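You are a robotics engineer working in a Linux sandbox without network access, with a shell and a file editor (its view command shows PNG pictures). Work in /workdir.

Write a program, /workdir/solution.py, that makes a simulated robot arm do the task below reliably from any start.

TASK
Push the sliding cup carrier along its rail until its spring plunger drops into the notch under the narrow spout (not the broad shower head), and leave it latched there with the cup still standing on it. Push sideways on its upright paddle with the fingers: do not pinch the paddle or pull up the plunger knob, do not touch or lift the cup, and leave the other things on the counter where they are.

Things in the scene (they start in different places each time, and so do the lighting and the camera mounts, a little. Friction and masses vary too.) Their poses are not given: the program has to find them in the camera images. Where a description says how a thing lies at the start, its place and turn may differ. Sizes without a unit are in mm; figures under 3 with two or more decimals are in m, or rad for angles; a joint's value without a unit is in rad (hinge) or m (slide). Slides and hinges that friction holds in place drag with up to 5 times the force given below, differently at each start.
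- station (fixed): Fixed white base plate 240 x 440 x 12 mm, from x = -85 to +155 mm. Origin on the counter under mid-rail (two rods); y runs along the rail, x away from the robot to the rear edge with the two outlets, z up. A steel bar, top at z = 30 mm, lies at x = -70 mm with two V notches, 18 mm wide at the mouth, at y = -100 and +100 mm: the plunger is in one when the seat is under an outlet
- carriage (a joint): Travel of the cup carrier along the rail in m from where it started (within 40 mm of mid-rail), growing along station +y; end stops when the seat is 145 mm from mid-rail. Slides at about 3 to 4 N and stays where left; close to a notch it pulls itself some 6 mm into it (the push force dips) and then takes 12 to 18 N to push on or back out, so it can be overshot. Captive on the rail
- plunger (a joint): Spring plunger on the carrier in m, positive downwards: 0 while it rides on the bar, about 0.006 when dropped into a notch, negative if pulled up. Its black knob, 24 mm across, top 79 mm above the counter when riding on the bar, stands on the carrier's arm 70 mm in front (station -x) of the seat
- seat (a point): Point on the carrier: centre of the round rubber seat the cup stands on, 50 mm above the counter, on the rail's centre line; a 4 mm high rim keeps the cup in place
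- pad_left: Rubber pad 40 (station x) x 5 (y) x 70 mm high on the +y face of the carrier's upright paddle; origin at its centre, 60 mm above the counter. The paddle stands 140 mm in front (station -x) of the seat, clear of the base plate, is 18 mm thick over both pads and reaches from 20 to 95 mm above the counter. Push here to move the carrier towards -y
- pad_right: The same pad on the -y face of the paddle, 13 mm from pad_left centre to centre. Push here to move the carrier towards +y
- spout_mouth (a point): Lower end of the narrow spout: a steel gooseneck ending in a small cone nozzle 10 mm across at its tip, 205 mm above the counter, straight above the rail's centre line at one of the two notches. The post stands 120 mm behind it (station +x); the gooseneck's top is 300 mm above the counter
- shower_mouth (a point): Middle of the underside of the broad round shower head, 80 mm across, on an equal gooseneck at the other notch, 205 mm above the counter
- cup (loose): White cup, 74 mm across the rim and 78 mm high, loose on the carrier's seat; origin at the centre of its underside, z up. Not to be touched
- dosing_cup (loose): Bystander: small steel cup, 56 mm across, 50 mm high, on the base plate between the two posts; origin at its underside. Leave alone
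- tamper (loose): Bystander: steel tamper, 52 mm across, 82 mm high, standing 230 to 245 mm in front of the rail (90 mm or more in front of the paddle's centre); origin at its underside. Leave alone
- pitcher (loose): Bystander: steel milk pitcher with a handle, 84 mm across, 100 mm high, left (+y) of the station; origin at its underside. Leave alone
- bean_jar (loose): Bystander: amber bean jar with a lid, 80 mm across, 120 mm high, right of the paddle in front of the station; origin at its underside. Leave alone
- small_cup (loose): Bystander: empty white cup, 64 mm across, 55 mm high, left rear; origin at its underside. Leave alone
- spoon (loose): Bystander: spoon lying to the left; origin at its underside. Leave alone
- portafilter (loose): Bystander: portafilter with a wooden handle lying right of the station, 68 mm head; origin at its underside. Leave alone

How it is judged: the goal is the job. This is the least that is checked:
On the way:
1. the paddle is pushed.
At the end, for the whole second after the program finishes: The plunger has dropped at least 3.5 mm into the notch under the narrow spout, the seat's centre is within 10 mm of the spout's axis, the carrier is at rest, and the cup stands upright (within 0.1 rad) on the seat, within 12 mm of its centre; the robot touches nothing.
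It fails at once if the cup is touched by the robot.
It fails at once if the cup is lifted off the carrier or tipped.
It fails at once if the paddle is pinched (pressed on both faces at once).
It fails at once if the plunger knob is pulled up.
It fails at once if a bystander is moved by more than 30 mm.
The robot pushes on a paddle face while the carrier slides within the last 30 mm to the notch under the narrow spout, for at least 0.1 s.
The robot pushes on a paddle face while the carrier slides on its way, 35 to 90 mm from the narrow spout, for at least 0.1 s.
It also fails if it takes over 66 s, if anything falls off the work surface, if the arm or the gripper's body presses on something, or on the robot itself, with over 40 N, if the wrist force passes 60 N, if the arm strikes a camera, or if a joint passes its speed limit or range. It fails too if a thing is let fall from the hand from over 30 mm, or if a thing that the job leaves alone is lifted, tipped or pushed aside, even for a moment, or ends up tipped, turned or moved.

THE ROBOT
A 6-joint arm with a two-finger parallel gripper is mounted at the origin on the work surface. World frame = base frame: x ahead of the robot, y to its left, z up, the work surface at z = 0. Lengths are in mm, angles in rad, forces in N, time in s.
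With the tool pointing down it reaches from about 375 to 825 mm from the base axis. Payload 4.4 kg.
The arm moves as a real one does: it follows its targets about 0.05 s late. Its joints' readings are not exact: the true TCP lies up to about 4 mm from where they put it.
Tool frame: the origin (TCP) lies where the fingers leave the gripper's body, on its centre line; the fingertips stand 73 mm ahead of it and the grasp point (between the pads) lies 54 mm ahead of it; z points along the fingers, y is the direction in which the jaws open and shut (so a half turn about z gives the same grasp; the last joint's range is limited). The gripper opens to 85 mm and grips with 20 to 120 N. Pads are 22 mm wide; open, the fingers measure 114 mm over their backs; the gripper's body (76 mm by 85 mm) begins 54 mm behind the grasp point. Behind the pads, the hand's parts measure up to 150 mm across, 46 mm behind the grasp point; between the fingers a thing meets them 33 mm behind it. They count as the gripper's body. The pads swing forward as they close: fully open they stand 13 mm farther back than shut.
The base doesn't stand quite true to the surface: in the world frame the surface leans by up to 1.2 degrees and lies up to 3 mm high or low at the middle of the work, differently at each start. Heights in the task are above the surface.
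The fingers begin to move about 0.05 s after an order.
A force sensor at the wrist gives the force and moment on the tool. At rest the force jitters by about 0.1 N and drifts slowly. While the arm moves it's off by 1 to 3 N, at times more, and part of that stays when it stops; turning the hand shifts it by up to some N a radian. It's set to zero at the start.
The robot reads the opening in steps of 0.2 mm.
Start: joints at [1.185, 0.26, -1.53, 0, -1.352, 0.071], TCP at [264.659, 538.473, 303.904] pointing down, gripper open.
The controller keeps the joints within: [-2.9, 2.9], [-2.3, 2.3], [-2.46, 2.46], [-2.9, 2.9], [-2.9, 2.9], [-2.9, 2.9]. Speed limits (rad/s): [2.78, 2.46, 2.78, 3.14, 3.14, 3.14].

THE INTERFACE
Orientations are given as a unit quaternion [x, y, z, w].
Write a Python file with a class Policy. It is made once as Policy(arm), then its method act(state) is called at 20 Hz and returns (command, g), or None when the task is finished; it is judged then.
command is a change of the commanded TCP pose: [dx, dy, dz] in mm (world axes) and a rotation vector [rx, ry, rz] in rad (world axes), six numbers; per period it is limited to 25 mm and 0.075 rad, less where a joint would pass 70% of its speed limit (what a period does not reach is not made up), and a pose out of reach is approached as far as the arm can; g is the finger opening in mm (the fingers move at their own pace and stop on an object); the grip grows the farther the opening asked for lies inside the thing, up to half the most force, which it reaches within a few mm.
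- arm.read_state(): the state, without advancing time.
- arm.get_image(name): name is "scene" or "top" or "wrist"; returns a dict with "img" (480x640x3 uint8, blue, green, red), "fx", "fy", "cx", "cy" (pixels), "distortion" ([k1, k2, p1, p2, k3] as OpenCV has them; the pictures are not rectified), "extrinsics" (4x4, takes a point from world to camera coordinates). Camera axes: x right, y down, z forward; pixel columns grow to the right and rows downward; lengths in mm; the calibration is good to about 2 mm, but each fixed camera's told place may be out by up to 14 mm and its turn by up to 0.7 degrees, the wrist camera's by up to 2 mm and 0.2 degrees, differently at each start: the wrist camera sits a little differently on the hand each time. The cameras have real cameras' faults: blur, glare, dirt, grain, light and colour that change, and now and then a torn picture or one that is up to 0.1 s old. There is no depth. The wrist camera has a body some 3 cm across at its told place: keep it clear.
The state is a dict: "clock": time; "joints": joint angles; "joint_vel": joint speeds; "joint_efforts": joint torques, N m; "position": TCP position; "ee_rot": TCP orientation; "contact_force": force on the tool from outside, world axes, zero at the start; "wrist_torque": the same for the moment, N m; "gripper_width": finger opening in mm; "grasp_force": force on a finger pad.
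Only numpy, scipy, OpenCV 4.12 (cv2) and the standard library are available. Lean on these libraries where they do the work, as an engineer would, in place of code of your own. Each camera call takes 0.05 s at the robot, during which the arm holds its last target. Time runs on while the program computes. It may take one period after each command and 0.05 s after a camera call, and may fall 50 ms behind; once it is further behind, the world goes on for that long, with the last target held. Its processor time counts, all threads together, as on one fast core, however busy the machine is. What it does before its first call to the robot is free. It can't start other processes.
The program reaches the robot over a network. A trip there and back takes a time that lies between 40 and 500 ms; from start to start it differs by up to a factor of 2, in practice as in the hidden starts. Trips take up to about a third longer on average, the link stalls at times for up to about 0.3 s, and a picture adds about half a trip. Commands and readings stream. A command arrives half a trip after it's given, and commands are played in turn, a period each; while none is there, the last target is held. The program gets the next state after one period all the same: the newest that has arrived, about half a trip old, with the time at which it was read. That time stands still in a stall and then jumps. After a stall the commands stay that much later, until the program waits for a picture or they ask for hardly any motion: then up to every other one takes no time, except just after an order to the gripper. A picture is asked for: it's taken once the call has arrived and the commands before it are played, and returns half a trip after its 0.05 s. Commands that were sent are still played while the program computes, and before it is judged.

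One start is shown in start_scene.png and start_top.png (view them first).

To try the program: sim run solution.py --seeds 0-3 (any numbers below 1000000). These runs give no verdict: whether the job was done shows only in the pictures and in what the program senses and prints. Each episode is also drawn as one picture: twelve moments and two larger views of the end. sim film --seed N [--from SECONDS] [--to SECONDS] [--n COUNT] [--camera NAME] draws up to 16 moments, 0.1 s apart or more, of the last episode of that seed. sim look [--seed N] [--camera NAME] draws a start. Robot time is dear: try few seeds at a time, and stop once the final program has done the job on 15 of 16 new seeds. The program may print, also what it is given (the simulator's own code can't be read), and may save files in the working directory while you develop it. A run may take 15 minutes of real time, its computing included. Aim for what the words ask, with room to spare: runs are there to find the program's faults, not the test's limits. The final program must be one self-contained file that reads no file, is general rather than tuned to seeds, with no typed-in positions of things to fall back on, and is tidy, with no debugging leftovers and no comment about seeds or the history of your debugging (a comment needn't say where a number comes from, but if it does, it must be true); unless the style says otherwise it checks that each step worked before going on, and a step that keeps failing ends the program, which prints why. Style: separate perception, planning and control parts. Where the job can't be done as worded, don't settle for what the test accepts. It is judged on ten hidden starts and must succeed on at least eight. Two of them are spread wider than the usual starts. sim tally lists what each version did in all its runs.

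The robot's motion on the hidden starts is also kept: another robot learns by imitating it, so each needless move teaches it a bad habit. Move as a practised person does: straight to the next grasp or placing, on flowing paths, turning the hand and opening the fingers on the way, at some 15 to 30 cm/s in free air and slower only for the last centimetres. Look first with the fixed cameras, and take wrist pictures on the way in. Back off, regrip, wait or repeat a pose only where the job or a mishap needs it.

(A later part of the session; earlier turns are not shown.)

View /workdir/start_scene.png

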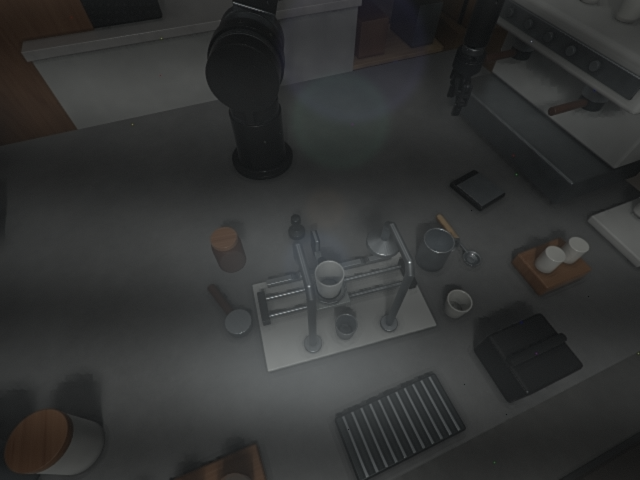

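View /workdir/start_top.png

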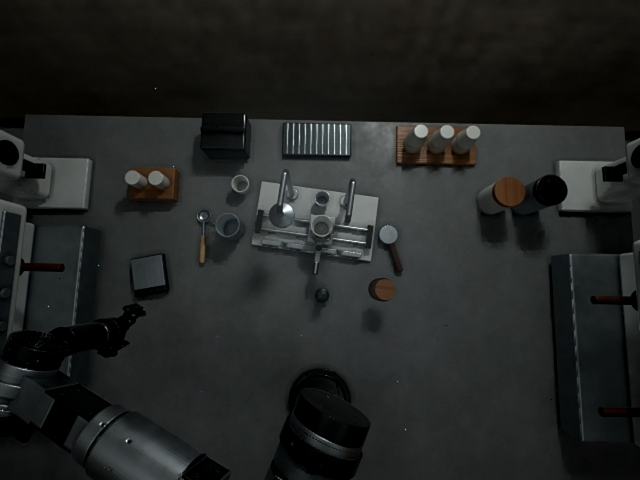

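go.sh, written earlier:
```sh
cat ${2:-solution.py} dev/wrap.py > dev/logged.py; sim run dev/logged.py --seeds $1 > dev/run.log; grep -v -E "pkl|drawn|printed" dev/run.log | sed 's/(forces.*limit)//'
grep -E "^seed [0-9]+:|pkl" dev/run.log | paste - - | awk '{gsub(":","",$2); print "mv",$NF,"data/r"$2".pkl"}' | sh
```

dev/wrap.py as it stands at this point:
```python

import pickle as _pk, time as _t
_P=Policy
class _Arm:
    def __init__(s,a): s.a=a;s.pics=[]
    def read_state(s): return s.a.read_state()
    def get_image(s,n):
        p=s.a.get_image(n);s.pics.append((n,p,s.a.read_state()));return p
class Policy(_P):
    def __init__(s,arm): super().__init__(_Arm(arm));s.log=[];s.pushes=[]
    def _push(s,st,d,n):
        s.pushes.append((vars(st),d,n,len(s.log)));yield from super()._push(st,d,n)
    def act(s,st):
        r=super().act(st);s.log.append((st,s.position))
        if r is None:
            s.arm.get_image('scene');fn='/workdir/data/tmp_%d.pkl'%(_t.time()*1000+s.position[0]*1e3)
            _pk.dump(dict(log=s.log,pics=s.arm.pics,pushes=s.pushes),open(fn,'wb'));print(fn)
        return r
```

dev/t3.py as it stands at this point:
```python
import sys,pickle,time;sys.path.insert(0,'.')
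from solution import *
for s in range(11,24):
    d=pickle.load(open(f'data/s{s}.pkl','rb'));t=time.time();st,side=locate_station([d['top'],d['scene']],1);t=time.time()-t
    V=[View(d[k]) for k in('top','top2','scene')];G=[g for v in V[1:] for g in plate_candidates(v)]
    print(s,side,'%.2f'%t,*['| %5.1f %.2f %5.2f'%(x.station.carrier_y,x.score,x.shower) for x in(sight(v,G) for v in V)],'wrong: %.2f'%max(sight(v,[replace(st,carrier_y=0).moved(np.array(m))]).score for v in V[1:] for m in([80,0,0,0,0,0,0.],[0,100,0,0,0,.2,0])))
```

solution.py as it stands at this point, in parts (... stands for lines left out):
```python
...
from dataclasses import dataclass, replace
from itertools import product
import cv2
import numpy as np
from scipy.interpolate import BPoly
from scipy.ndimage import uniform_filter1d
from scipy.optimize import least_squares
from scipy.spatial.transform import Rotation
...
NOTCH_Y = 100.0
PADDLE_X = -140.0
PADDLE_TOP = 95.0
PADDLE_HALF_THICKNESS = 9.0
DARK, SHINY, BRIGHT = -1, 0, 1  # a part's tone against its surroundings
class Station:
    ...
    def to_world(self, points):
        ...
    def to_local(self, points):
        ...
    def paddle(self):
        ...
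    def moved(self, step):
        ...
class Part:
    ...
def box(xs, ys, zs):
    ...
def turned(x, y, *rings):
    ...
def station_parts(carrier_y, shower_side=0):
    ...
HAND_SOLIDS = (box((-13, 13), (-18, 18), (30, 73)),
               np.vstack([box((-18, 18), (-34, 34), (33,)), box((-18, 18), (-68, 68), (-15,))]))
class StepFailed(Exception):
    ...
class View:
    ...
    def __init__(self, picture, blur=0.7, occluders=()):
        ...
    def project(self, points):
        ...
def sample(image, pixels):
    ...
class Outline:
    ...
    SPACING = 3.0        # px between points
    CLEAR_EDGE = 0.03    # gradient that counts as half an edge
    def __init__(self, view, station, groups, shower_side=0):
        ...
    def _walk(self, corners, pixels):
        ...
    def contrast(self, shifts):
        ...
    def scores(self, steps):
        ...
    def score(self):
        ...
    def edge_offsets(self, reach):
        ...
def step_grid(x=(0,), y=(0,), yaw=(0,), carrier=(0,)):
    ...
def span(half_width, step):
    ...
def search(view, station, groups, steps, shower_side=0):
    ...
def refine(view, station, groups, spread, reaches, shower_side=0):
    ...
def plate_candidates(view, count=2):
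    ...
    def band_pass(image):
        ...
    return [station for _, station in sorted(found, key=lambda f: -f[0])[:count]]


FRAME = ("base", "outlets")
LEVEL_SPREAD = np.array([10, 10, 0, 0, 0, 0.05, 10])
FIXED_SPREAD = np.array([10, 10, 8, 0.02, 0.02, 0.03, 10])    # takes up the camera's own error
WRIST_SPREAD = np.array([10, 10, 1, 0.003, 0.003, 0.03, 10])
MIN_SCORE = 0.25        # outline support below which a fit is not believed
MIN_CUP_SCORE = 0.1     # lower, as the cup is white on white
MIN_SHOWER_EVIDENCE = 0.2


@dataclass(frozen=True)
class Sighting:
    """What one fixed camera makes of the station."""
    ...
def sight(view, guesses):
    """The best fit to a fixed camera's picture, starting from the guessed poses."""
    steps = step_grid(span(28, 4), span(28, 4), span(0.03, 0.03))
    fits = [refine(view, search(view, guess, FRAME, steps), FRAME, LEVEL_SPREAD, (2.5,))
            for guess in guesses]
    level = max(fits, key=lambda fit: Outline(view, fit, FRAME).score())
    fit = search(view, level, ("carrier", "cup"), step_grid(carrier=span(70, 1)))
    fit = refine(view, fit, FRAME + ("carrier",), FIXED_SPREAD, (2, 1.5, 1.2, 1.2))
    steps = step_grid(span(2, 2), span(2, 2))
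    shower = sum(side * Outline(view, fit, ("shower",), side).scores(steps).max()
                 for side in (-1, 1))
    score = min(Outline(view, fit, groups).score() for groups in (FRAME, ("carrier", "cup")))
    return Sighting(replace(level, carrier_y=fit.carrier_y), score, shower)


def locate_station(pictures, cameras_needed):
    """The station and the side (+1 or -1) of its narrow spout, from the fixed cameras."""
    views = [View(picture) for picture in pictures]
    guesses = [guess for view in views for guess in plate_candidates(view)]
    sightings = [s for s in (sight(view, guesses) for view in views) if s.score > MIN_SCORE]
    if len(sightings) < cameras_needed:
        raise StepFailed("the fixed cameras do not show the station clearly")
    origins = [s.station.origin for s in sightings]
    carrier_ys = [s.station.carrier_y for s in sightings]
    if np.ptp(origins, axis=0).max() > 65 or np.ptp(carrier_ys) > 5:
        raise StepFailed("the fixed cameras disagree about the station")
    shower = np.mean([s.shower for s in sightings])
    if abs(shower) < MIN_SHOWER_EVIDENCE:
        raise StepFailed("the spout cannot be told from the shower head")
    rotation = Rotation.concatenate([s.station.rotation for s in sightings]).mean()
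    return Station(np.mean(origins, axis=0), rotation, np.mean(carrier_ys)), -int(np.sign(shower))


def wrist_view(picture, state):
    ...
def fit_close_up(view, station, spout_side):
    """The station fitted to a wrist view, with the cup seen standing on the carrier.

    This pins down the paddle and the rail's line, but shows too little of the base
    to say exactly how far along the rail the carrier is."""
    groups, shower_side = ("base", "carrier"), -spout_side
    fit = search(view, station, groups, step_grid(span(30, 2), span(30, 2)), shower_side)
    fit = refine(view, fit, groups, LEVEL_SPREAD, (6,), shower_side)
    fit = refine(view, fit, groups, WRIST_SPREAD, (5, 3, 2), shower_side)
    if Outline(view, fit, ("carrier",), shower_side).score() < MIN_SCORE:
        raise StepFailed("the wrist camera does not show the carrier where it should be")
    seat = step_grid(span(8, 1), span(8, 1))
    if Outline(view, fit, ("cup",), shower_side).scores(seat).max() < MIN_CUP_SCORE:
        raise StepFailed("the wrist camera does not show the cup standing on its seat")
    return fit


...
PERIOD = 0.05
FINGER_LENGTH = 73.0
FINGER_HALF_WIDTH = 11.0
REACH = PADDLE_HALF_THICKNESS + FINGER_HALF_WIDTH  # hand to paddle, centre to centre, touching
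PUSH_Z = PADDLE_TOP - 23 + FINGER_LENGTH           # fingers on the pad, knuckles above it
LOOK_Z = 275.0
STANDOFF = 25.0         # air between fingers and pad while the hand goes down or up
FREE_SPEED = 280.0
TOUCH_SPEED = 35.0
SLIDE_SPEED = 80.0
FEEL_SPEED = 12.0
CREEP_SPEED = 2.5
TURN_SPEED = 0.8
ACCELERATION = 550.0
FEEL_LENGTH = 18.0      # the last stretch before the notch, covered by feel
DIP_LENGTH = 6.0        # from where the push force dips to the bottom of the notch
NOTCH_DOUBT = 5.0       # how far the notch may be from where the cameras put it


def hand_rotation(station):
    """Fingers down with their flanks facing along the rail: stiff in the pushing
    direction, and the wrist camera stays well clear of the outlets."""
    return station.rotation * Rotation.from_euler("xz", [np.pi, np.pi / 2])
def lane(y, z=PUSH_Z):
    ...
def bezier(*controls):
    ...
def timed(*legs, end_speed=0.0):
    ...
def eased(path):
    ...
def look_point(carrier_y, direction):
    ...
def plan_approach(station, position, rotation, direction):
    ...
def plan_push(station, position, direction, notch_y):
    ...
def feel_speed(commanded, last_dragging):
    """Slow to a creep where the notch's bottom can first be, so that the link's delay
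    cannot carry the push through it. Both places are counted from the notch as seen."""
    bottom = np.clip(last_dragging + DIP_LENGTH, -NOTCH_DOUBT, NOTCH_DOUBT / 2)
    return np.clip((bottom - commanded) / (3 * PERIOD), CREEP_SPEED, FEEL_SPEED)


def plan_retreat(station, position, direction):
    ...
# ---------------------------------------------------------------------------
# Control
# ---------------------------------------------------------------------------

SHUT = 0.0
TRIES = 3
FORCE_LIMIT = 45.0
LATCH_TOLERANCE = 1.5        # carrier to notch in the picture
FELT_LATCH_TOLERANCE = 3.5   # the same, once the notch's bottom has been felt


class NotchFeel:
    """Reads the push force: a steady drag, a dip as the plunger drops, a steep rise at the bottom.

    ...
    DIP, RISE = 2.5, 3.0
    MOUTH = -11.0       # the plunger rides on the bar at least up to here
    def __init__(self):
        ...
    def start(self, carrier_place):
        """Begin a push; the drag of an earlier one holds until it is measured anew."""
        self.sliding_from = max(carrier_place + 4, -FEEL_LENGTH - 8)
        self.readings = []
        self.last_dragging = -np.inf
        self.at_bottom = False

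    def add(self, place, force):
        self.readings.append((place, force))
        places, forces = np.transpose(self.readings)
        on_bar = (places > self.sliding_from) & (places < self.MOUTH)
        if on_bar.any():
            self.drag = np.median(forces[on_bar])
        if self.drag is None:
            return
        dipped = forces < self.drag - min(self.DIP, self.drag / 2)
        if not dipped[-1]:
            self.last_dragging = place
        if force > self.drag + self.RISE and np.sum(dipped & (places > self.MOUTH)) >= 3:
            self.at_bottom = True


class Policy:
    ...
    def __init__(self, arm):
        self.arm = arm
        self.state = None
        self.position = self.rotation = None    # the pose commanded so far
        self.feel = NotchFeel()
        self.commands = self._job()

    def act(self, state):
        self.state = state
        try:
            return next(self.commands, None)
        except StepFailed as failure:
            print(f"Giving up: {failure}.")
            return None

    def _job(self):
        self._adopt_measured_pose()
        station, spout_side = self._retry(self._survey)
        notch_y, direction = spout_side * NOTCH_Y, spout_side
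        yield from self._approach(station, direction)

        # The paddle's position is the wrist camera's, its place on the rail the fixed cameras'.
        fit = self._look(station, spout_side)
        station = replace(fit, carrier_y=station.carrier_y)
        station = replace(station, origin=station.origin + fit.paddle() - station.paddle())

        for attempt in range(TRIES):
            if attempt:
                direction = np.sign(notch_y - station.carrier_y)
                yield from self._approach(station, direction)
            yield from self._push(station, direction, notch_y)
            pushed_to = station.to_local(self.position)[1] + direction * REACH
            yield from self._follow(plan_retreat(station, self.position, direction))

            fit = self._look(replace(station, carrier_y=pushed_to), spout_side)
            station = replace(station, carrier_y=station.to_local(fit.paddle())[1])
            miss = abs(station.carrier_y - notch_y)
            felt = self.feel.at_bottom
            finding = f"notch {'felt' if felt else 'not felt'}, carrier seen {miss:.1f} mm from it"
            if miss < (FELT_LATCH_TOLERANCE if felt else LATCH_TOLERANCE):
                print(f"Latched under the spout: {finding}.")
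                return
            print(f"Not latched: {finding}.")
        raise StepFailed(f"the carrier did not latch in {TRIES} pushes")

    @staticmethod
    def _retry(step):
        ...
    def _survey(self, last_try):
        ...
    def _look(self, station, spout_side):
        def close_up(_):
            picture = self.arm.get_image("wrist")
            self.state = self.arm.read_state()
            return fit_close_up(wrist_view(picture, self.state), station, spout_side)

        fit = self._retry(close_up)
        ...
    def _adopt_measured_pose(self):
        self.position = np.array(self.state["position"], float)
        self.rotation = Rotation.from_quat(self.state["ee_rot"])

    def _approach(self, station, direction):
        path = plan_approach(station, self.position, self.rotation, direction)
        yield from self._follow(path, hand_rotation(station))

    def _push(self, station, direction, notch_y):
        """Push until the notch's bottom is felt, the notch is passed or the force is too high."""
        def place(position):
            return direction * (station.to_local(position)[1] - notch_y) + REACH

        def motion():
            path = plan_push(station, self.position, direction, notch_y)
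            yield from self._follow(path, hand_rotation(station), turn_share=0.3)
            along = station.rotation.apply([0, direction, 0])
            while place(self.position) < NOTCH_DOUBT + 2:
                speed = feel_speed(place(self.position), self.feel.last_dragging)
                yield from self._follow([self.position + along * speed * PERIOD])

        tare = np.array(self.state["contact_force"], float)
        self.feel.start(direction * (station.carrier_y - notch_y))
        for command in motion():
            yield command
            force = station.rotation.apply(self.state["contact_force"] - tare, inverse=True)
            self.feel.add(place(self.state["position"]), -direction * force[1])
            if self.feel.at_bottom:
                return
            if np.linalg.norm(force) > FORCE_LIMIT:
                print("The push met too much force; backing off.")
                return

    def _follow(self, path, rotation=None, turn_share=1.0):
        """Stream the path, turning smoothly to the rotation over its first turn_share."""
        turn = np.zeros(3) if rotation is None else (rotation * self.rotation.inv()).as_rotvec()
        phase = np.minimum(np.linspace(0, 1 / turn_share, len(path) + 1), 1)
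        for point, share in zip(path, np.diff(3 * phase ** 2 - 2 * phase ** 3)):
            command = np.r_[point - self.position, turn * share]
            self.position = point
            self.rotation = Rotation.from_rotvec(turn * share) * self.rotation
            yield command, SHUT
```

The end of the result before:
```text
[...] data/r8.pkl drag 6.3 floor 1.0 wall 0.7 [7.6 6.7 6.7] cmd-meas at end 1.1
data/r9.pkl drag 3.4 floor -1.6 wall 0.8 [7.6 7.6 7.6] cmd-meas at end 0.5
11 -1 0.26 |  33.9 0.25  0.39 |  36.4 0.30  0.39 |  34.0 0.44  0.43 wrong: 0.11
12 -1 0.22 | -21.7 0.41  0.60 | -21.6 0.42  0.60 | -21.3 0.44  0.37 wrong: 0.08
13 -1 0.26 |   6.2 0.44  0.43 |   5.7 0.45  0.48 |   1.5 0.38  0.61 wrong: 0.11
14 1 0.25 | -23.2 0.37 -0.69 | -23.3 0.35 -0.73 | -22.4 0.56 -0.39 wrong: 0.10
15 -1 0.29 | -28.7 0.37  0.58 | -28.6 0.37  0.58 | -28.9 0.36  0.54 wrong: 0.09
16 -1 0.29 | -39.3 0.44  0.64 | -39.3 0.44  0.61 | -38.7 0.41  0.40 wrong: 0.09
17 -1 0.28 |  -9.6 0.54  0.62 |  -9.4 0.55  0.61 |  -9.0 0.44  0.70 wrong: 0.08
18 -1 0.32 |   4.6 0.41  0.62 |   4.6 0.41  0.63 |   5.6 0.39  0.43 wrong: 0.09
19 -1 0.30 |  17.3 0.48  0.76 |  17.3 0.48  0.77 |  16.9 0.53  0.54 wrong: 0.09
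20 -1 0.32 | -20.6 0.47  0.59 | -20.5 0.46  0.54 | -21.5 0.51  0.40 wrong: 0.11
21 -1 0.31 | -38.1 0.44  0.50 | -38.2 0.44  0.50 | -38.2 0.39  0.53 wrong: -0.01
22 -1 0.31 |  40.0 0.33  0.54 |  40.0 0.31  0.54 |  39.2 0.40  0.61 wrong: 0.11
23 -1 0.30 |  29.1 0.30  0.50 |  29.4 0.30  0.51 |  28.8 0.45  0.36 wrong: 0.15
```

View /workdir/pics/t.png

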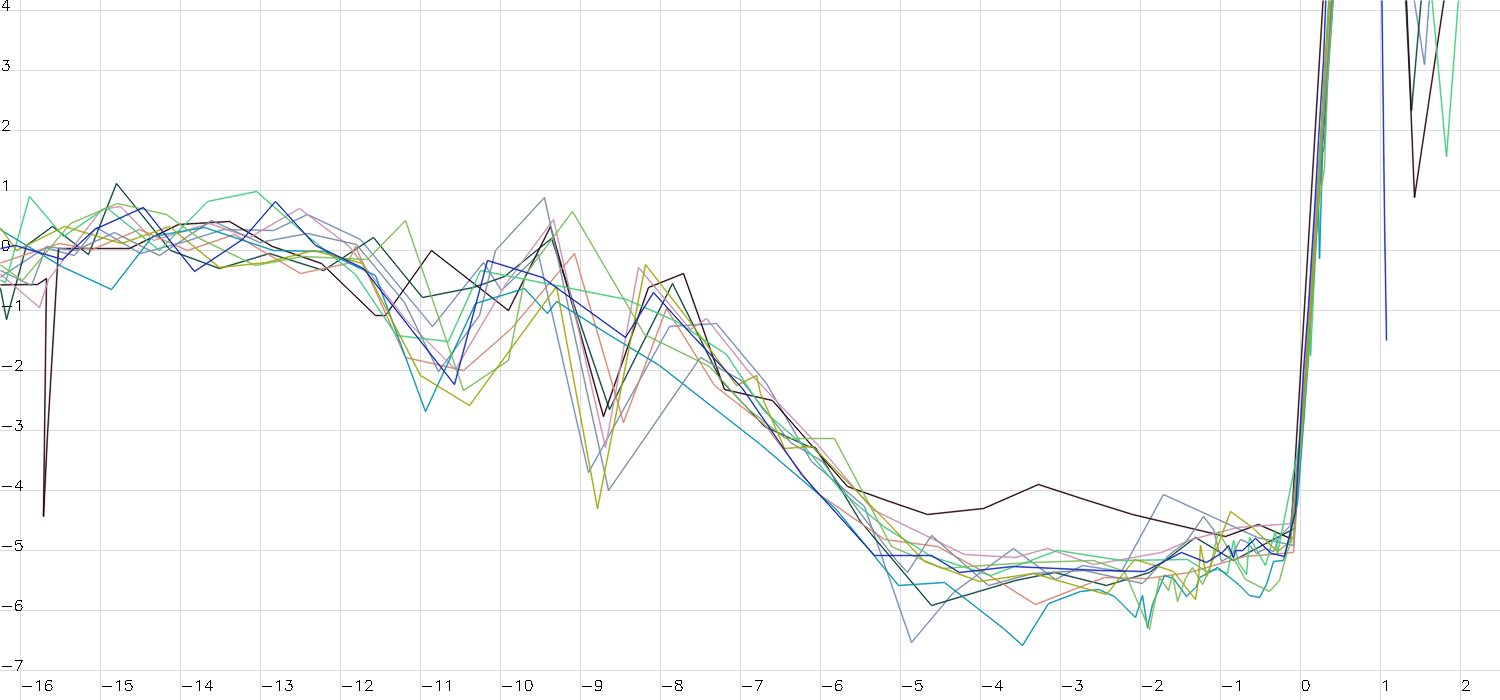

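```bash
cd /workdir; python3 - <<'E'
s=open('solution.py').read()
def rep(a,b):
    global s
    assert s.count(a)==1,a; s=s.replace(a,b)
def cut(a,b,t):
    global s
    i=s.index(a);j=s.index(b,i);s=s[:i]+t+s[j:]
rep('MIN_SCORE = 0.25 ','MIN_SCORE = 0.2  ');rep('MIN_CUP_SCORE = 0.1 ','MIN_CUP_SCORE = 0.15')
rep('CREEP_SPEED = 2.5','CREEP_SPEED = 1.0');rep('DIP_LENGTH = 6.0','DIP_LENGTH = 6.7')
rep('(3 * PERIOD), CREEP','(2 * PERIOD), CREEP');rep('NOTCH_DOUBT / 2)','NOTCH_DOUBT)')
rep('(2, 1.5, 1.2, 1.2))','(2, 1.5, 1.2))')
rep('''    score = min(Outline(view, fit, groups).score() for groups in (FRAME, ("carrier", "cup")))
''','''    side = int(np.sign(shower))
    fit = refine(view, fit, FRAME + ("shower", "carrier"), FIXED_SPREAD, (2, 1.5, 1.2), side)
    score = min(Outline(view, fit, groups, side).score() for groups in (FRAME, ("carrier", "cup")))
''')
cut('    sightings = [s for s in','    origins =','''    sightings = sorted((sight(view, guesses) for view in views), key=lambda s: -s.score)
    sightings = sightings[:cameras_needed]
    if sightings[-1].score < MIN_SCORE:
        raise StepFailed("the fixed cameras do not show the station clearly")
''')
rep('np.ptp(carrier_ys) > 5','np.ptp(carrier_ys) > 6')
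cut('LATCH_TOLERANCE = 1.5','class Policy','''MAX_OVERRUN = 1.5       # of the fingers past the felt bottom; about half is only the arm's give


class NotchFeel:
    """Reads the push force: a steady drag, a dip as the plunger drops, a steep rise at the bottom.

    Places are the fingers' progress, zero with the carrier at the notch as seen."""
    DIP = 2.3           # fall below the drag that counts as the dip
    USUAL_DRAG = 5.5
    MOUTH = -11.0       # the drag is measured before this place

    def __init__(self, carrier_place, earlier_drag):
        """The earlier drag serves for a push too short to measure its own."""
        self.drag = max(earlier_drag, self.USUAL_DRAG)
        self.sliding_from = max(carrier_place + 4, -FEEL_LENGTH - 4)
        self.drag_readings = []
        self.previous = (-np.inf, 0.0)
        self.last_dragging = self.farthest = -np.inf
        self.bottom = None

    def add(self, place, force):
        self.farthest = max(self.farthest, place)
        if self.bottom is not None:
            return
        if self.sliding_from < place < self.MOUTH:
            self.drag_readings.append(force)
            self.drag = np.median(self.drag_readings)
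        level = self.drag - self.DIP
        place_before, force_before = self.previous
        self.previous = (place, force)
        if force > level:
            dip_crossed = place > max(self.last_dragging + 0.75 * DIP_LENGTH, -NOTCH_DOUBT)
            if force_before <= level and dip_crossed:
                self.bottom = place
            else:
                self.last_dragging = place
        elif force_before > level:
            self.last_dragging = np.interp(level, [force, force_before], [place, place_before])

    def overran(self):
        return self.bottom is not None and self.farthest - self.bottom > MAX_OVERRUN


''')
rep("        self.feel = NotchFeel()\n","        self.drag = 0.0\n        self.link_stalled = False\n")
rep('''        self.state = state
        try''','''        self.link_stalled = self.state is not None and state["clock"] == self.state["clock"]
        self.state = state
        try''')
cut('        for attempt in range(TRIES):','        raise StepFailed(f"the carrier did not','''        for attempt in range(TRIES):
            if attempt:
                yield from self._approach(station, direction)
            feel = yield from self._push(station, direction, notch_y)
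            fit = self._look(replace(station, carrier_y=notch_y + direction * feel.farthest),
                             spout_side)
            station = replace(station, carrier_y=station.to_local(fit.paddle())[1])
            miss = notch_y - station.carrier_y
            felt = "not felt" if feel.bottom is None else "overrun" if feel.overran() else "felt"
            finding = f"notch {felt}, carrier seen {abs(miss):.1f} mm from it"
            if felt == "felt" and abs(miss) < NOTCH_DOUBT:
                print(f"Latched under the spout: {finding}.")
                return
            print(f"Not latched: {finding}.")
            direction = -direction if feel.overran() else np.sign(miss)
''')
cut('    def _push(','    def _follow','''    def _push(self, station, direction, notch_y):
        """Push until the notch's bottom is felt, the notch is passed or the force is too high,
        then withdraw. Returns what was felt."""
        def place(position):
            return direction * (station.to_local(position)[1] - notch_y) + REACH

        def advance():
            path = plan_push(station, self.position, direction, notch_y)
            yield from self._follow(path, hand_rotation(station), turn_share=0.3)
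            while place(self.position) < NOTCH_DOUBT + 2:
                speed = feel_speed(place(self.position), feel.last_dragging)
                if self.link_stalled and speed <= CREEP_SPEED:
                    speed = 0.0
                yield from self._follow([self.position + along * speed * PERIOD])

        along = station.rotation.apply([0, direction, 0])
        tare = np.array(self.state["contact_force"], float)
        feel = NotchFeel(direction * (station.carrier_y - notch_y), self.drag)
        for command in advance():
            yield command
            force = self.state["contact_force"] - tare
            feel.add(place(self.state["position"]), -force @ along)
            if feel.bottom is not None:
                break
            if np.linalg.norm(force) > FORCE_LIMIT:
                print("The push met too much force; backing off.")
                break
        # Readings lag the commands, so the push's true end shows only during the retreat.
        for command in self._follow(plan_retreat(station, self.position, direction)):
            yield command
            feel.reached(place(self.state["position"]))
        self.drag = feel.drag
        return feel

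''')
rep('''    def add(self, place, force):
        self.farthest = max(self.farthest, place)
        if self.bottom is not None:
            return
''','''    def reached(self, place):
        self.farthest = max(self.farthest, place)

    def add(self, place, force):
        self.reached(place)
''')
open('solution.py','w').write(s)
E
sed -i 's/yield from super/return (yield from super/;s/_push(st,d,n)$/_push(st,d,n))/' dev/wrap.py
sed -i 's/range(11,24)/range(24)/' dev/t3.py; python3 dev/t3.py; sh dev/go.sh 1-6; python3 dev/an.py 1 6
```

View /workdir/pics/t.png

```text
0 1 0.38 |  32.8 0.44 -0.57 |  32.8 0.44 -0.56 |  33.9 0.52 -0.28 wrong: 0.07
1 -1 0.34 |  -5.6 0.50  0.82 |  -6.0 0.49  0.84 |  -6.5 0.42  0.24 wrong: 0.10
2 1 0.34 |  18.3 0.47 -0.80 |  18.3 0.48 -0.79 |  18.3 0.48 -0.41 wrong: 0.12
3 -1 0.34 |  -7.9 0.40  0.77 |  -7.9 0.39  0.77 |  -8.6 0.50  0.48 wrong: 0.12
4 -1 0.34 |  -9.7 0.37  0.77 |  -9.8 0.38  0.79 | -10.4 0.39  0.46 wrong: 0.10
5 1 0.33 |  -8.9 0.50 -0.87 |  -9.0 0.50 -0.87 |  -8.5 0.49 -0.57 wrong: 0.15
6 1 0.34 |  11.5 0.40 -0.56 |  11.3 0.40 -0.55 |  10.7 0.40 -0.32 wrong: 0.14
7 -1 0.35 |  29.8 0.43  0.80 |  29.7 0.43  0.80 |  30.5 0.50  0.57 wrong: 0.09
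8 1 0.34 |  -8.8 0.40 -0.68 |  -8.7 0.40 -0.67 |  -9.4 0.45 -0.50 wrong: 0.09
9 1 0.34 |  33.7 0.45 -0.36 |  33.3 0.44 -0.34 |  33.8 0.46 -0.56 wrong: 0.15
10 -1 0.33 | -29.6 0.46  0.55 | -29.5 0.45  0.54 | -28.3 0.45  0.32 wrong: 0.07
11 -1 0.34 |  33.8 0.26  0.38 |  35.0 0.27  0.41 |  34.2 0.43  0.45 wrong: 0.10
12 -1 0.33 | -22.2 0.42  0.60 | -22.4 0.44  0.64 | -21.3 0.45  0.38 wrong: 0.07
13 -1 0.32 |   6.1 0.43  0.42 |   5.4 0.43  0.47 |   1.9 0.39  0.61 wrong: 0.11
14 1 0.35 | -23.0 0.40 -0.69 | -23.1 0.40 -0.73 | -22.6 0.56 -0.39 wrong: 0.10
15 -1 0.35 | -28.6 0.38  0.58 | -28.6 0.37  0.57 | -28.7 0.35  0.54 wrong: 0.12
16 -1 0.36 | -39.2 0.44  0.64 | -39.2 0.44  0.61 | -38.5 0.43  0.40 wrong: 0.09
17 -1 0.36 |  -9.4 0.55  0.63 |  -9.5 0.55  0.62 |  -8.9 0.45  0.65 wrong: 0.03
18 -1 0.35 |   4.9 0.41  0.62 |   4.9 0.41  0.63 |   5.6 0.41  0.43 wrong: 0.09
19 -1 0.36 |  17.3 0.48  0.77 |  17.3 0.48  0.77 |  16.9 0.53  0.54 wrong: 0.16
20 -1 0.35 | -21.2 0.50  0.61 | -21.2 0.50  0.58 | -21.4 0.51  0.40 wrong: 0.11
21 -1 0.31 | -38.7 0.46  0.49 | -38.7 0.45  0.49 | -37.7 0.44  0.53 wrong: 0.06
22 -1 0.31 |  39.7 0.37  0.53 |  39.8 0.37  0.53 |  39.7 0.41  0.63 wrong: 0.08
23 -1 0.31 |  28.9 0.31  0.52 |  29.3 0.32  0.53 |  28.9 0.45  0.38 wrong: 0.16
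seed 1: ran (12.37 s, 0.53 s of it while the program computed)
  peaks : {'wrist_N': 12.73, 'joint_speed': 0.42}
    Latched under the spout: notch felt, carrier seen 0.3 mm from it.
seed 2: ran (11.71 s, 0.54 s of it while the program computed)
  peaks : {'wrist_N': 14.84, 'joint_speed': 0.25}
    Latched under the spout: notch felt, carrier seen 0.2 mm from it.
seed 3: ran (13.31 s, 0.52 s of it while the program computed)
  peaks : {'wrist_N': 13.36, 'joint_speed': 0.24}
    Latched under the spout: notch felt, carrier seen 1.2 mm from it.
seed 4: ran (12.46 s, 0.53 s of it while the program computed)
  peaks : {'wrist_N': 10.19, 'joint_speed': 0.23}
    Latched under the spout: notch felt, carrier seen 0.2 mm from it.
seed 5: ran (12.39 s, 0.49 s of it while the program computed)
  peaks : {'wrist_N': 12.02, 'joint_speed': 0.26}
    Latched under the spout: notch felt, carrier seen 0.8 mm from it.
seed 6: ran (12.13 s, 0.48 s of it while the program computed)
  peaks : {'wrist_N': 11.97, 'joint_speed': 0.25}
    Latched under the spout: notch felt, carrier seen 0.2 mm from it.
6 run
1 side -1 yaw  39 s0  -6.0 drag 7.2 peak 8.9 wall  -1.1 past wall 0.3 scene 0.8  | car 0.49 cup 0.53 @[-1.   0.5] | car 0.50 cup 0.72 @[-1.  1.]
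2 side  1 yaw -33 s0  18.3 drag 3.9 peak 12.5 wall   1.3 past wall 0.4 scene 0.5  | car 0.51 cup 0.65 @[-0.5  0.5] | car 0.51 cup 0.71 @[-0.5  0. ]
3 side -1 yaw -16 s0  -8.2 drag 8.3 peak 8.7 wall   1.9 past wall 0.1 scene 0.7  | car 0.57 cup 0.36 @[-1.5  1.5] | car 0.51 cup 0.52 @[-2.5  1. ]
4 side -1 yaw -20 s0 -10.1 drag 6.2 peak 6.1 wall  -2.0 past wall 0.1 scene 0.6  | car 0.47 cup 0.55 @[0. 2.] | car 0.47 cup 0.64 @[1. 2.]
5 side  1 yaw  -6 s0  -8.7 drag 6.4 peak 9.1 wall  -0.9 past wall 0.4 scene 0.9  | car 0.53 cup 0.73 @[-1.  0.] | car 0.53 cup 0.74 @[-0.5  0. ]
6 side  1 yaw -12 s0  11.1 drag 5.7 peak 3.7 wall   2.0 past wall 0.0 scene 0.0  | car 0.39 cup 0.44 @[-0.5  1. ] | car 0.38 cup 0.49 @[-1.   0.5]
```

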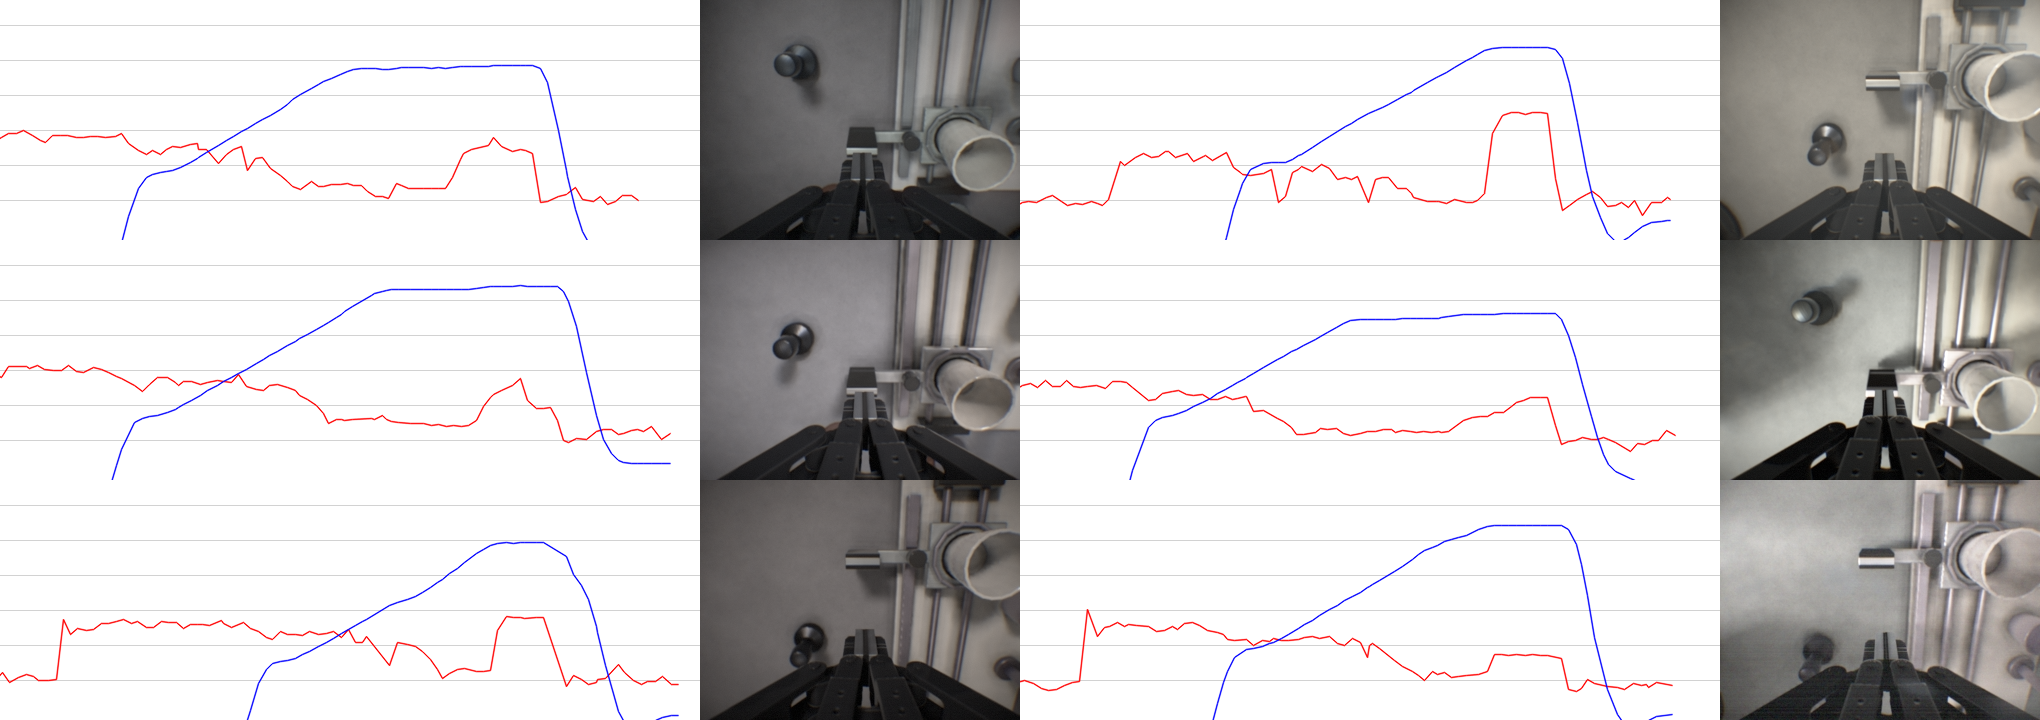

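```bash
cd /workdir; python3 - <<'E'
s=open('solution.py').read()
def rep(a,b):
    global s
    assert s.count(a)==1,a; s=s.replace(a,b)
rep('''        if self.sliding_from < place < self.MOUTH:
''','''        place_before, force_before = self.previous
        self.previous = (place, force)
        moving = place - place_before > FEEL_SPEED * PERIOD / 3
        if moving and self.sliding_from < place < self.MOUTH:
''')
rep('''self.DIP
        place_before, force_before = self.previous
        self.previous = (place, force)
''','''self.DIP
''')
rep('''            dip_crossed = place > max(self.last_dragging + 0.75 * DIP_LENGTH, -NOTCH_DOUBT)
            if force_before <= level and dip_crossed:
''','''            dip_crossed = force_before <= level and place - self.last_dragging > 0.75 * DIP_LENGTH
            if place > -NOTCH_DOUBT and (dip_crossed or force > self.drag + self.RISE):
''')
rep("    USUAL_DRAG = 5.5","    RISE = 5.0          # excess over the drag that marks the bottom even with no dip before it\n    USUAL_DRAG = 5.5")
open('solution.py','w').write(s)
rep('''        # Readings lag''','''        if self.drag==0:
            for command in self._follow([self.position+along*.5*k for k in range(1,9 if direction>0 else 30)]):
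                yield command
                feel.reached(place(self.state["position"]))
        # Readings lag''')
open('dev/over.py','w').write(s)
E
sh dev/go.sh 13-14 dev/over.py; python3 dev/an.py 13 14 2>/dev/null
```

View /workdir/pics/t.png

```text
seed 13: ran (32.7 s, 0.67 s of it while the program computed)
  peaks : {'wrist_N': 19.33, 'joint_speed': 0.29}
    Not latched: notch overrun, carrier seen 15.7 mm from it.
    Not latched: notch overrun, carrier seen 2.3 mm from it.
    Latched under the spout: notch felt, carrier seen 1.1 mm from it.
seed 14: ran (34.53 s, 0.68 s of it while the program computed)
  peaks : {'wrist_N': 18.78, 'joint_speed': 0.31}
    Not latched: notch overrun, carrier seen 1.1 mm from it.
    Not latched: notch overrun, carrier seen 2.6 mm from it.
    Latched under the spout: notch felt, carrier seen 1.0 mm from it.
2 run
13 side -1 yaw   8 s0 -97.7 drag -1.2 peak 8.8 wall   nan past wall nan scene -0.4  | car 0.55 cup 0.51 @[0.  0.5] | car 0.52 cup 0.75 @[0.  0.5]
14 side  1 yaw   8 s0  97.4 drag -0.2 peak 7.1 wall   nan past wall nan scene 0.6  | car 0.48 cup 0.20 @[-8.  8.] | car 0.49 cup 0.31 @[8. 0.]
```

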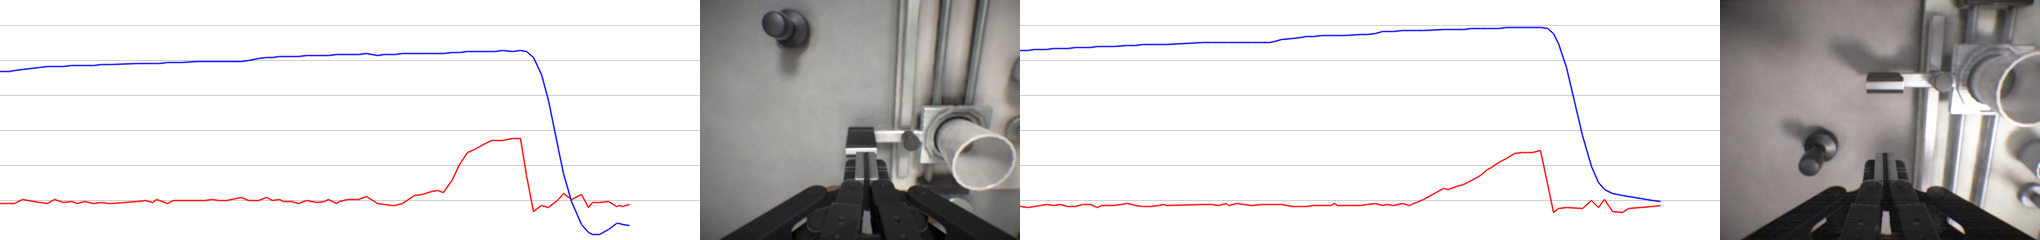

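```bash
cd /workdir; cat > dev/t5.py <<'E'
import sys,pickle;sys.path.insert(0,'.')
from solution import *
for s in (13,14):
    d=pickle.load(open(f'data/r{s}.pkl','rb'));P=d['pushes']
    for (g,sd,n,i0),i1 in zip(P[:2],[p[3] for p in P[1:]]):
        st=Station(**g);L=d['log'][i0:i1-20];pl=lambda p:sd*(st.to_local(p)[1]-n)+20
        y=np.array([pl(l[0]['position']) for l in L]);F=np.array([-sd*st.rotation.apply(l[0]['contact_force']-L[0][0]['contact_force'],inverse=True)[1] for l in L]);m=y.argmax();c=np.argmax(F>3)
        print(s,sd,'expected contact %.1f got %.1f..%.1f'%(sd*(st.carrier_y-n),y[c-1],y[c]),st.rotation.as_rotvec(True).round(1),' '.join('%.1f:%.0f'%a for a in zip(y[:m],F[:m]) if -17<a[0]<6))
    for k,p,q in d['pics']:
        if k=='wrist':
            R=Rotation.from_quat(q['ee_rot']);print(View(p).project(R.apply([11,0,73])+q['position']).round(1),np.diff(cv2.GaussianBlur(p['img'].mean(2),(0,0),1)[285:325,300:340].mean(1)).argmin()+285.5)
E
python3 dev/t5.py
```

```text
13 -1 expected contact -104.0 got -104.0..-103.0 [0.1 0.6 7.9] -16.4:5 -16.2:6 -16.1:6 -15.7:7 -14.6:6 -14.5:6 -13.9:7 -13.0:7 -12.4:6 -11.9:6 -11.3:6 -10.6:6 -9.9:5 -9.2:6 -8.7:6 -8.1:6 -7.5:5 -6.9:5 -6.6:5 -5.9:4 -5.0:3 -4.4:1 -3.9:1 -3.0:1 -2.1:1 -1.6:1 -1.2:1 -0.6:1 0.2:1 0.5:1 0.7:1 0.8:1 0.8:1 0.8:1 0.8:1 0.8:1 0.8:1 0.8:1 0.8:1 0.8:1 0.8:1 0.8:1 0.9:1 0.9:3 1.1:6 1.1:6 1.2:8 1.2:9 1.2:10 1.3:10 1.4:12 1.6:17 1.8:22 2.4:8 3.1:19 3.7:16 4.2:12 4.7:15 5.2:15 5.7:14
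13 1 expected contact -15.7 got -40.3..-40.4 [0.1 0.6 7.9] -4.0:-0 -9.1:1 -15.9:1 -16.7:2 -16.5:2 -15.7:7 -15.1:8 -14.5:8 -14.1:8 -13.5:7 -12.9:7 -12.3:6 -11.7:5 -10.8:6 -10.2:8 -9.7:4 -9.0:5 -8.2:6 -7.6:5 -7.3:4 -6.6:3 -5.7:3 -5.0:2 -4.3:2 -3.6:2 -3.1:3 -2.6:2 -2.1:2 -1.4:2 -0.9:7 -0.7:11 -0.4:16 -0.1:21 0.5:14 0.8:19 1.4:19 2.0:18 2.0:18
[329.  298.2] 317.5
[324.6 297. ] 302.5
[324.  296.6] 303.5
[323.8 296.6] 303.5
14 1 expected contact -122.8 got -118.8..-115.9 [ 0.2 -1.8  8.5] -15.7:4 -15.2:0 -15.2:-0 -15.2:-0 -15.1:-0 -14.8:0 -14.5:5 -13.9:5 -13.2:4 -12.8:5 -12.2:5 -11.7:5 -11.1:5 -10.5:5 -9.5:4 -9.1:4 -8.4:5 -7.5:5 -6.9:4 -6.2:3 -5.6:4 -5.1:4 -4.8:3 -4.8:3 -3.5:3 -2.9:1 -1.9:1 -1.5:0 -1.1:-0 -0.5:-0 0.3:-0 0.9:-0 1.6:-0 2.2:-0 2.8:-0 3.4:-0 3.8:-0 4.0:-0 3.9:-0 3.7:-0 3.6:-0 3.6:-0 3.6:-0 3.6:-0 3.6:-0 3.6:-0 3.6:-0 3.6:-0 3.6:-0 3.7:-0 3.9:-0 4.1:-0 4.2:-0 4.3:-0 4.3:-0 4.3:-0 4.4:-0 4.4:-0 4.4:0 4.5:3 4.6:4 4.6:4 4.6:5 4.6:5 4.6:6 4.7:7 4.8:10 5.1:17 5.5:12 5.9:16
14 -1 expected contact -1.1 got -7.4..-6.0 [ 0.2 -1.8  8.5] -7.9:0 -14.9:0 -15.5:1 -9.2:-1 -7.4:-1 -6.0:8 -5.8:7 -5.8:6 -5.8:6 -5.8:6 -5.8:6 -5.4:12 -5.4:12 -5.4:12 -5.4:12 -5.3:15 -4.8:9 -4.0:18 -3.3:13 -3.1:15 -2.4:10 -1.7:16 -1.0:16 -0.1:8 0.5:7 1.0:8 1.3:8 1.3:7
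[326.9 298.7] 304.5
[323.8 296.7] 319.5
[323.7 296.9] 319.5
[327.  299.7] 319.5
```

```bash
cd /workdir; python3 - <<'E'
s=open('solution.py').read()
def rep(a,b):
    global s
    assert s.count(a)==1,a; s=s.replace(a,b)
def cut(a,b,t):
    global s
    i=s.index(a);j=s.index(b,i);s=s[:i]+t+s[j:]
rep('FEEL_LENGTH = 18.0','FEEL_LENGTH = 21.0');rep('NOTCH_DOUBT = 5.0','NOTCH_DOUBT = 7.0')
cut('    DIP = 2.3','    def overran','''    DIP = 2.3           # fall below the drag that counts as the dip
    RISE = 3.5          # excess over the drag that marks the bottom even with no dip before it
    USUAL_DRAG = 5.5
    MOUTH = -13.0       # the drag is measured before this place
    ENOUGH = 4          # readings in motion that establish the drag, or the dip

    def __init__(self, carrier_place, earlier_drag):
        """A push too short to measure its own drag takes the earlier one and goes by the rise."""
        self.drag = max(earlier_drag, self.USUAL_DRAG)
        self.sliding_from = max(carrier_place + 4, -FEEL_LENGTH - 4)
        self.drag_readings = []
        self.dip_readings = 0
        self.previous = (-np.inf, 0.0)
        self.last_dragging = self.farthest = -np.inf
        self.bottom = None

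    def reached(self, place):
        self.farthest = max(self.farthest, place)

    def add(self, place, force):
        self.reached(place)
        place_before, force_before = self.previous
        self.previous = (place, force)
        moving = place - place_before > FEEL_SPEED * PERIOD / 3
        if moving and self.sliding_from < place < self.MOUTH:
            self.drag_readings.append(force)
        near = place > -NOTCH_DOUBT
        if near and force > self.drag + self.RISE:
            self.bottom = place
        if len(self.drag_readings) < self.ENOUGH:
            return

        self.drag = np.median(self.drag_readings)
        level = self.drag - self.DIP
        in_dip = self.dip_readings >= self.ENOUGH
        if force <= level:
            self.dip_readings += moving
            if force_before > level and not in_dip:
                self.last_dragging = np.interp(level, [force, force_before], [place, place_before])
        elif not (in_dip and near):
            self.last_dragging, self.dip_readings = place, 0
        elif place - self.last_dragging > 0.75 * DIP_LENGTH:
            self.bottom = place

''')
rep("only the arm's give\n","only the arm's give\nMAX_SEEN_MISS = 5.0     # of the carrier from the notch, for a picture to bear out what was felt\n")
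rep('abs(miss) < NOTCH_DOUBT:\n','''abs(miss) < MAX_SEEN_MISS:
                if not cup_stands(view, fit, spout_side):
                    raise StepFailed("the carrier is latched, but the cup is not seen on its seat")
''')
cut('    seat = step_grid','\n\n# ---','''    return fit


def cup_stands(view, station, spout_side):
    """Whether an upright cup's outline shows on the seat."""
    seat = step_grid(span(8, 1), span(8, 1))
    return Outline(view, station, ("cup",), -spout_side).scores(seat).max() > MIN_CUP_SCORE
''')
rep('a wrist view, with the cup seen standing on the carrier.','a wrist view.')
rep('''            return fit_close_up(wrist_view(picture, self.state), station, spout_side)

        fit = self._retry''','''            view = wrist_view(picture, self.state)
            return view, fit_close_up(view, station, spout_side)

        view, fit = self._retry''')
rep('''pose()
        return fit''','''pose()
        return view, fit''')
rep('        fit = self._look(station, spout_side)','        _, fit = self._look(station, spout_side)')
cut('        for attempt in range(TRIES):','            station = replace(station, carrier_y=station.to_local','''        felt_shift = 0.0    # of the station along its rail, from where it is seen
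        for attempt in range(TRIES):
            target = replace(station, origin=station.to_world([0, felt_shift, 0]))
            if attempt:
                yield from self._approach(target, direction)
            feel = yield from self._push(target, direction, notch_y)
            felt_shift += direction * (feel.bottom or 0.0)
            expected = replace(station, carrier_y=notch_y + direction * feel.farthest)
            view, fit = self._look(expected, spout_side)
''')
open('solution.py','w').write(s)
rep('''        # Readings lag''','''        if self.drag==0:
            for command in self._follow([self.position+along*.5*k for k in range(1,9 if direction>0 else 30)]):
                yield command
                feel.reached(place(self.state["position"]))
        # Readings lag''')
open('dev/over.py','w').write(s)
E
sh dev/go.sh 13-14 dev/over.py; python3 dev/an.py 13 14 2>/dev/null
```

```text
seed 13: ran (28.88 s, 0.57 s of it while the program computed)
  peaks : {'wrist_N': 17.74, 'joint_speed': 0.29}
    Not latched: notch overrun, carrier seen 15.0 mm from it.
    Latched under the spout: notch felt, carrier seen 0.8 mm from it.
seed 14: ran (26.37 s, 0.62 s of it while the program computed)
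  peaks : {'wrist_N': 22.27, 'joint_speed': 0.31}
    Not latched: notch overrun, carrier seen 1.4 mm from it.
    Latched under the spout: notch felt, carrier seen 0.6 mm from it.
2 run
13 side  1 yaw   8 s0 -115.0 drag -0.2 peak 11.2 wall   nan past wall nan scene -0.5  | car 0.55 cup 0.51 @[0.  0.5] | car 0.60 cup 0.69 @[0.  0.5]
14 side -1 yaw   8 s0 101.4 drag 0.4 peak 12.2 wall   nan past wall nan scene -0.5  | car 0.48 cup 0.20 @[-8.  8.] | car 0.49 cup 0.40 @[-1.5  1. ]
```

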